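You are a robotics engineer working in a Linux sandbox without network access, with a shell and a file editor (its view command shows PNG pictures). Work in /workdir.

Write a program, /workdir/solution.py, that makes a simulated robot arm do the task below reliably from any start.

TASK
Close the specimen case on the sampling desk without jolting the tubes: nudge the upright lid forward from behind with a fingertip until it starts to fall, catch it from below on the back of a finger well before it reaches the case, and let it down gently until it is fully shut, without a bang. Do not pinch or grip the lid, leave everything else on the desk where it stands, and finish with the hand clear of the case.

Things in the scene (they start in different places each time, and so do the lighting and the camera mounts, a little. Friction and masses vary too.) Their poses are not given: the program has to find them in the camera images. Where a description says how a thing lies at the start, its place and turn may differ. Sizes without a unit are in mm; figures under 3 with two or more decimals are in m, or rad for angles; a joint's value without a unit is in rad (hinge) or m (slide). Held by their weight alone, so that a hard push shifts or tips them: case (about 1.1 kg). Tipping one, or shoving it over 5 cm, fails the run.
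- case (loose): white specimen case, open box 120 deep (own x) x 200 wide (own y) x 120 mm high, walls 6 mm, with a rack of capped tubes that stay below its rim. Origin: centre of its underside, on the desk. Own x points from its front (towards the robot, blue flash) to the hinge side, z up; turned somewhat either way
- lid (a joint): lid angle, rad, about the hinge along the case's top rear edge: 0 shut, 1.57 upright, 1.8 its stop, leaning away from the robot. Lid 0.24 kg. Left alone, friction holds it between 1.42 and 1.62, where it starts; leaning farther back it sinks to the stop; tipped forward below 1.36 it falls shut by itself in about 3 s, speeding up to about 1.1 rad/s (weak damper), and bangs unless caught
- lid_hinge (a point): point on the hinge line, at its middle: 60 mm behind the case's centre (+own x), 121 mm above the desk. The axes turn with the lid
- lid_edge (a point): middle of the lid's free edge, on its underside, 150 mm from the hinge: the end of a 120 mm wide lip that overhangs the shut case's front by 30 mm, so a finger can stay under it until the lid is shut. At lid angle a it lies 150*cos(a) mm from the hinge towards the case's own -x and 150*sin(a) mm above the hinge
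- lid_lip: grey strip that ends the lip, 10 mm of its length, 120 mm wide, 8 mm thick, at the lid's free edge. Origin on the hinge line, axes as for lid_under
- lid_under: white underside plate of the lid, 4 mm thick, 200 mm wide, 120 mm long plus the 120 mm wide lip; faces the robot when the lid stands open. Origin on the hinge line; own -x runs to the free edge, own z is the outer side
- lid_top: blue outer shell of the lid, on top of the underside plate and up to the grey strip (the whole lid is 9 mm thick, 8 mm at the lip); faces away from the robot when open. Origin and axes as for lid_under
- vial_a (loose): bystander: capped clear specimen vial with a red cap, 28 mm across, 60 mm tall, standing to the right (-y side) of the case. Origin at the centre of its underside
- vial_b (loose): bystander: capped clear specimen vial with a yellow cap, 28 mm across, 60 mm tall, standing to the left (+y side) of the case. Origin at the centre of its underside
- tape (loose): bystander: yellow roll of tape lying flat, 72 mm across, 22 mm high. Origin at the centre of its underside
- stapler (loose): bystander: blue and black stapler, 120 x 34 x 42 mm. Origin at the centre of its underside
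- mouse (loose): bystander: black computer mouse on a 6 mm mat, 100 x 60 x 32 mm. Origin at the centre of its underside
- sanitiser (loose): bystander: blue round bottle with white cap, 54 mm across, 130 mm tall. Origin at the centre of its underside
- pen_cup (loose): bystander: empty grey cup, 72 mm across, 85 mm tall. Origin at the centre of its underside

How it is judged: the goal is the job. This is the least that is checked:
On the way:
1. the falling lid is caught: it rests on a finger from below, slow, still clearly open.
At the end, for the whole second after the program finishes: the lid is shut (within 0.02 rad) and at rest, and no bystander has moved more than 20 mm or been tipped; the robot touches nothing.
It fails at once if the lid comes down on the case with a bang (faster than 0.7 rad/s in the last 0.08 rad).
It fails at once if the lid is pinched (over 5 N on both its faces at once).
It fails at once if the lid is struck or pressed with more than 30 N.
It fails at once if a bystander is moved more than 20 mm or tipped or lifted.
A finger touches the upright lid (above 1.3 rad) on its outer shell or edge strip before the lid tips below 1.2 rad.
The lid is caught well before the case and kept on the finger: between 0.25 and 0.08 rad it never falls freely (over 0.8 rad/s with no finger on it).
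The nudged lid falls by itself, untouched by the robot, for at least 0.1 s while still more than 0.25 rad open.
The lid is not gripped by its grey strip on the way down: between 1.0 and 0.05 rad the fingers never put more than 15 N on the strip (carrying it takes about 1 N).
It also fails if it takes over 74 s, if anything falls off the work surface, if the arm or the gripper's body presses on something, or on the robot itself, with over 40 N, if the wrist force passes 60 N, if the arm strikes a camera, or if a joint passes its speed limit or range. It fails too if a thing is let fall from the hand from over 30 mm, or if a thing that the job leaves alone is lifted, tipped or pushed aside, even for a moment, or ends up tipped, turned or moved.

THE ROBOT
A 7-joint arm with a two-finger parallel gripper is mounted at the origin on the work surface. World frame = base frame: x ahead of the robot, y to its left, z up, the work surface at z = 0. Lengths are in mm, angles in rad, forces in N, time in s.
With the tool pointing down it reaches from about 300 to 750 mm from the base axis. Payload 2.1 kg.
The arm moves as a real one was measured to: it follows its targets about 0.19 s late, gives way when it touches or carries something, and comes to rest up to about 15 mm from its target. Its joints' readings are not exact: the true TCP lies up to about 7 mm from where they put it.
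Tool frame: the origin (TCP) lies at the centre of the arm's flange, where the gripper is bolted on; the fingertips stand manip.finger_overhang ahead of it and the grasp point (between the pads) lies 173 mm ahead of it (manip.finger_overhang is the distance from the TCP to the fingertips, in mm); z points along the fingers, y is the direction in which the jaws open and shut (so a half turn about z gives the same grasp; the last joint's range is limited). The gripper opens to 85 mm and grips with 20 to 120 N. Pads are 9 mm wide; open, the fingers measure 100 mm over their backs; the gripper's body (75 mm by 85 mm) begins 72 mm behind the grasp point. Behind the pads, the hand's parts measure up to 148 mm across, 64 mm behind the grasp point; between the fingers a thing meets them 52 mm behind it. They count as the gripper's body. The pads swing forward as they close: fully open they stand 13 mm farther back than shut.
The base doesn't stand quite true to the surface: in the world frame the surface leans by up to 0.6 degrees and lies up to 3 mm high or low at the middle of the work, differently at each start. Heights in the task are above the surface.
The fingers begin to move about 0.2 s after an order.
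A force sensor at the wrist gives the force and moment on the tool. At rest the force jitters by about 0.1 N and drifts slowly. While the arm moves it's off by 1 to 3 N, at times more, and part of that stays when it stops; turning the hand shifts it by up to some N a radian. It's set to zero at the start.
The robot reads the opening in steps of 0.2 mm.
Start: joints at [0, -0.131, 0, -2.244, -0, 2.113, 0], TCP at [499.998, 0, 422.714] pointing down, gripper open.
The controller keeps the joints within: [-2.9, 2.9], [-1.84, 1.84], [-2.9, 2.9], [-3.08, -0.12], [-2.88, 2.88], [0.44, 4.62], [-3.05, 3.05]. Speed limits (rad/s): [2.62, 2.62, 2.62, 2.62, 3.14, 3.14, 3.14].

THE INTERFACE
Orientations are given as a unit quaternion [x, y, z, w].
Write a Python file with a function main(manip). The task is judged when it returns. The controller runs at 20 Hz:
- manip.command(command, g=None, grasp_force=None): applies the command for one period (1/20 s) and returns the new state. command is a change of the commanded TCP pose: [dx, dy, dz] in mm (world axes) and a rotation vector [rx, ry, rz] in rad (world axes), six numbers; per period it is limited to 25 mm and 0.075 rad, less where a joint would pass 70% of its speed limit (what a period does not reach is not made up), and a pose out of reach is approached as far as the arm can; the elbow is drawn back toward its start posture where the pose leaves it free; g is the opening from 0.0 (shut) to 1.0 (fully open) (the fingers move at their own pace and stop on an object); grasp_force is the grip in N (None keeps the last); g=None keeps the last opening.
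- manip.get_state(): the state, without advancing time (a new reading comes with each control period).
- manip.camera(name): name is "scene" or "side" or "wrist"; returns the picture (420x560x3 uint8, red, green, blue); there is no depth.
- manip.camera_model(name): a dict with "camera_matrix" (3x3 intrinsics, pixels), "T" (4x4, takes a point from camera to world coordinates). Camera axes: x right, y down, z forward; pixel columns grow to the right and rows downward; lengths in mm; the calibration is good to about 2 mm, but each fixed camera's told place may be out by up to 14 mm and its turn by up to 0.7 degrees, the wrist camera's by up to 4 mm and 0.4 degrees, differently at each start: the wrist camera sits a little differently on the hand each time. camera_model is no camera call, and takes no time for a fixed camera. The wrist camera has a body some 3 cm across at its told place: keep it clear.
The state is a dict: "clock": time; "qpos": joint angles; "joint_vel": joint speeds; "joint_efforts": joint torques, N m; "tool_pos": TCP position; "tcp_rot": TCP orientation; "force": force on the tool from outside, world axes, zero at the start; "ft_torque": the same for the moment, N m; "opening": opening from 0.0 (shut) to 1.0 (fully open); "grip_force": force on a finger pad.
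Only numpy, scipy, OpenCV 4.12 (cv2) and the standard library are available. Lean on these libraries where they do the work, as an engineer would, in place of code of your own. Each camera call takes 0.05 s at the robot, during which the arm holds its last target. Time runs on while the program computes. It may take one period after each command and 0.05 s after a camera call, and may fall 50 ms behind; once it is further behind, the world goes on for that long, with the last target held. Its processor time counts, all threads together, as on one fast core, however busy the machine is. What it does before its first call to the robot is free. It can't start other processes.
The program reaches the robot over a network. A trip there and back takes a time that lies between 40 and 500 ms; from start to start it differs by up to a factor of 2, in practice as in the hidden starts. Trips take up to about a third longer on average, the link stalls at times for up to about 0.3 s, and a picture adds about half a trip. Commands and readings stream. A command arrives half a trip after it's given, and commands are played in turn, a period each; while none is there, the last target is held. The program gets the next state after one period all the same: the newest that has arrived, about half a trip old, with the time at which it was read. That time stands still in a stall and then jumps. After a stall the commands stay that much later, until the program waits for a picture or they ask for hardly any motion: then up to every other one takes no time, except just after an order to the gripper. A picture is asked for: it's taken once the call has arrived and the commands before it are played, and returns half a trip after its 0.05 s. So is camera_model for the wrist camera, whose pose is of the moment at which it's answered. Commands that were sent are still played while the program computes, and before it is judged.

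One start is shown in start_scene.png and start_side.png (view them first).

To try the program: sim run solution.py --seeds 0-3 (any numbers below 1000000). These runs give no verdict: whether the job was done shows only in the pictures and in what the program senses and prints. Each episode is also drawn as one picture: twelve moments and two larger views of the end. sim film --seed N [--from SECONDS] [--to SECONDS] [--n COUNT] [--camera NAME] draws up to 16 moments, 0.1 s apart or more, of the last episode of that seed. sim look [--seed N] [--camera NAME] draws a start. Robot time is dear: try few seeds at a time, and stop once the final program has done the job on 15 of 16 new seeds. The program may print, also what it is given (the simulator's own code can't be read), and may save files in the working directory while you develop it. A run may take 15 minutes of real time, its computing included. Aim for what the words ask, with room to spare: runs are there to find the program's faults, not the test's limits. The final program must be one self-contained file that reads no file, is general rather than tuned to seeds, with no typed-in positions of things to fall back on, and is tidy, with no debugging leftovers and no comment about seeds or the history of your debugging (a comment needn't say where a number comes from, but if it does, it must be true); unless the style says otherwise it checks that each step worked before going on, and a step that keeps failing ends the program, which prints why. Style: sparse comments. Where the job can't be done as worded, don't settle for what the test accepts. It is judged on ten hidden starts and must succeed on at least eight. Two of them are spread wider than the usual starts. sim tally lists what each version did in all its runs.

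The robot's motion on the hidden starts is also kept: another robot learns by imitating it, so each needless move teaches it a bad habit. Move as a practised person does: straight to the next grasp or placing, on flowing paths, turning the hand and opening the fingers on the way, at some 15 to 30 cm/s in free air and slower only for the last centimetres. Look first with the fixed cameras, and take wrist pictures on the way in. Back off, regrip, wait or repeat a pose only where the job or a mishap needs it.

View /workdir/start_scene.png

View /workdir/start_side.png

```bash
cd /workdir; ls -la; sim --help; sim run --help; sim look --help; sim film --help; nproc; python3 -c "import cv2,scipy,sys;print(cv2.__version__,scipy.__version__,sys.version)"; python3 -c "import matplotlib"
```

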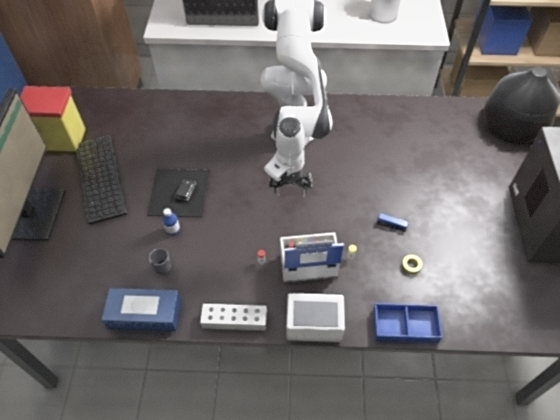

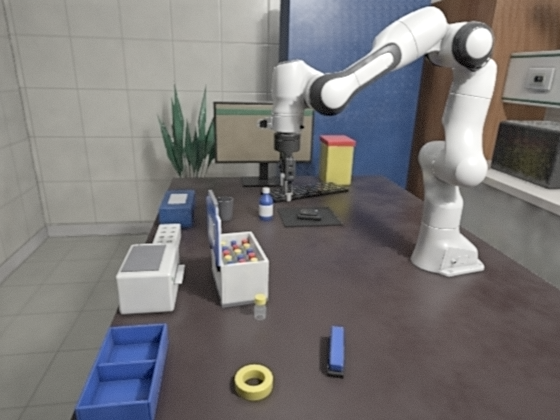

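```text
total 604
drwxr-xr-x  3 agent agent   4096 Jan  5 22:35 .
drwxr-xr-x 23 root  root    4096 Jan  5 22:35 ..
drwxr-xr-x  2 agent agent   4096 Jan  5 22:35 pics
-rw-r--r--  1 agent agent 292392 Jan  1  1970 start_scene.png
-rw-r--r--  1 agent agent 311198 Jan  1  1970 start_side.png
usage: sim [-h] {run,look,film,tally} ...

positional arguments:
  {run,look,film,tally}

options:
  -h, --help            show this help message and exit
usage: sim run [-h] [--seeds SEEDS] [--film] program

positional arguments:
  program

options:
  -h, --help     show this help message and exit
  --seeds SEEDS
  --film
usage: sim look [-h] [--seed SEED] [--camera CAMERA]

options:
  -h, --help       show this help message and exit
  --seed SEED
  --camera CAMERA
usage: sim film [-h] [--seed SEED] [--from START] [--to STOP] [--n N]
                [--camera CAMERA]

options:
  -h, --help       show this help message and exit
  --seed SEED
  --from START
  --to STOP
  --n N
  --camera CAMERA
4
4.12.0 1.16.1 3.13.15 (main, Aug  5 2026, 12:25:43) [GCC 15.3.0]
Traceback (most recent call last):
  File "<string>", line 1, in <module>
    import matplotlib
ModuleNotFoundError: No module named 'matplotlib'
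```

```bash
cd /workdir; mkdir -p data; cat > cap.py <<'E'
import numpy as np, cv2, pickle, os, time
def main(manip):
    d={}
    s=manip.get_state(); d['state']=s
    for n in ('scene','side','wrist'):
        d[n]=manip.camera(n); d[n+'_m']=manip.camera_model(n)
        print(n,manip.get_state()['clock'])
    np.set_printoptions(precision=3,suppress=True)
    print(s,manip.finger_overhang,[a for a in dir(manip) if a[0]!='_'])
    for n in ('scene','side','wrist'): print(d[n+'_m'])
    pickle.dump(d,open('data/cap_%d.pkl'%int(abs(d['side_m']['T'][0,3])*1000),'wb'))
E
sim run cap.py --seeds 0-0; ls data pics
```

```bash
cd /workdir; sim look --seed 1; sim look --seed 1 --camera wrist; ls pics; sim tally
```

```text
seed 0: ran (2.76 s)
  peaks (forces smoothed over 0.04 s; joint_speed as a share of its limit): {'wrist_N': 0.04, 'joint_speed': 0.0}
  printed:
    scene 0.2667
    side 0.6583
    wrist 1.325
    {'clock': 0.0, 'qpos': array([-0.   , -0.131,  0.   , -2.243, -0.   ,  2.113,  0.   ]), 'joint_vel': array([-0.003, -0.001, -0.002, -0.   ,  0.001,  0.004,  0.001]), 'joint_efforts': array([ -0.175, -26.203,  -0.281,  22.977,   0.68 ,   2.332,  -0.03 ]), 'tool_pos': array([500.294,   0.012, 423.242]), 'tcp_rot': array([ 1.   , -0.   ,  0.001,  0.   ]), 'force': array([0., 0., 0.]), 'ft_torque': array([-0.002, -0.001, -0.002]), 'grip_force': 0.0, 'opening': 1.0000936768149882} 191.39999999999998 ['MotionError', 'camera', 'camera_model', 'command', 'finger_overhang', 'get_state']
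    {'camera_matrix': array([[534.735,   0.   , 286.764],
           [  0.   , 534.735, 206.629],
           [  0.   ,   0.   ,   1.   ]]), 'T': array([[  -0.032,    0.819,   -0.572, 1612.905],
           [   0.999,    0.036,   -0.004,   -1.321],
           [   0.017,   -0.572,   -0.82 , 1797.169],
           [   0.   ,    0.   ,    0.   ,    1.   ]])}
    {'camera_matrix': array([[391.942,   0.   , 280.912],
           [  0.   , 391.942, 211.591],
           [  0.   ,   0.   ,   1.   ]]), 'T': array([[  -0.99 ,    0.048,   -0.132,  655.798],
           [   0.141,    0.358,   -0.923, 1047.801],
           [   0.003,   -0.933,   -0.361,  581.863],
           [   0.   ,    0.   ,    0.   ,    1.   ]])}
    {'camera_matrix': array([[299.168,   0.   , 275.154],
           [  0.   , 299.168, 211.096],
           [  0.   ,   0.   ,   1.   ]]), 'T': array([[ -0.001,   0.971,   0.237, 433.297],
           [  1.   ,   0.   ,   0.001,  17.007],
           [  0.   ,   0.237,  -0.971, 403.171],
           [  0.   ,   0.   ,   0.   ,   1.   ]])}
1 run
data:
cap_655798.pkl

pics:
```

```text
picture: /workdir/pics/look_1.png
picture: /workdir/pics/look_2.png
look_1.png
look_2.png
version 1, cap.py: 1 runs, on seeds 0; peak wrist force 0 N, highest fall 0 mm, largest shift of a thing to be left alone 0 mm
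The program as it stands hasn't run.
```

View /workdir/pics/look_1.png

View /workdir/pics/look_2.png

```bash
cd /workdir; python3 -c "
import pickle,cv2,numpy as np
d=pickle.load(open('data/cap_655798.pkl','rb'))
a=cv2.resize(d['scene'][190:330,230:390],None,fx=5,fy=5,interpolation=cv2.INTER_CUBIC)
b=cv2.resize(d['side'][170:310,170:330],None,fx=5,fy=5,interpolation=cv2.INTER_CUBIC)
cv2.imwrite('a.png',np.hstack([a,b])[...,::-1]);cv2.imwrite('b.png',cv2.resize(d['wrist'],None,fx=2,fy=2,interpolation=cv2.INTER_CUBIC)[...,::-1])"
```

View /workdir/a.png

View /workdir/b.png

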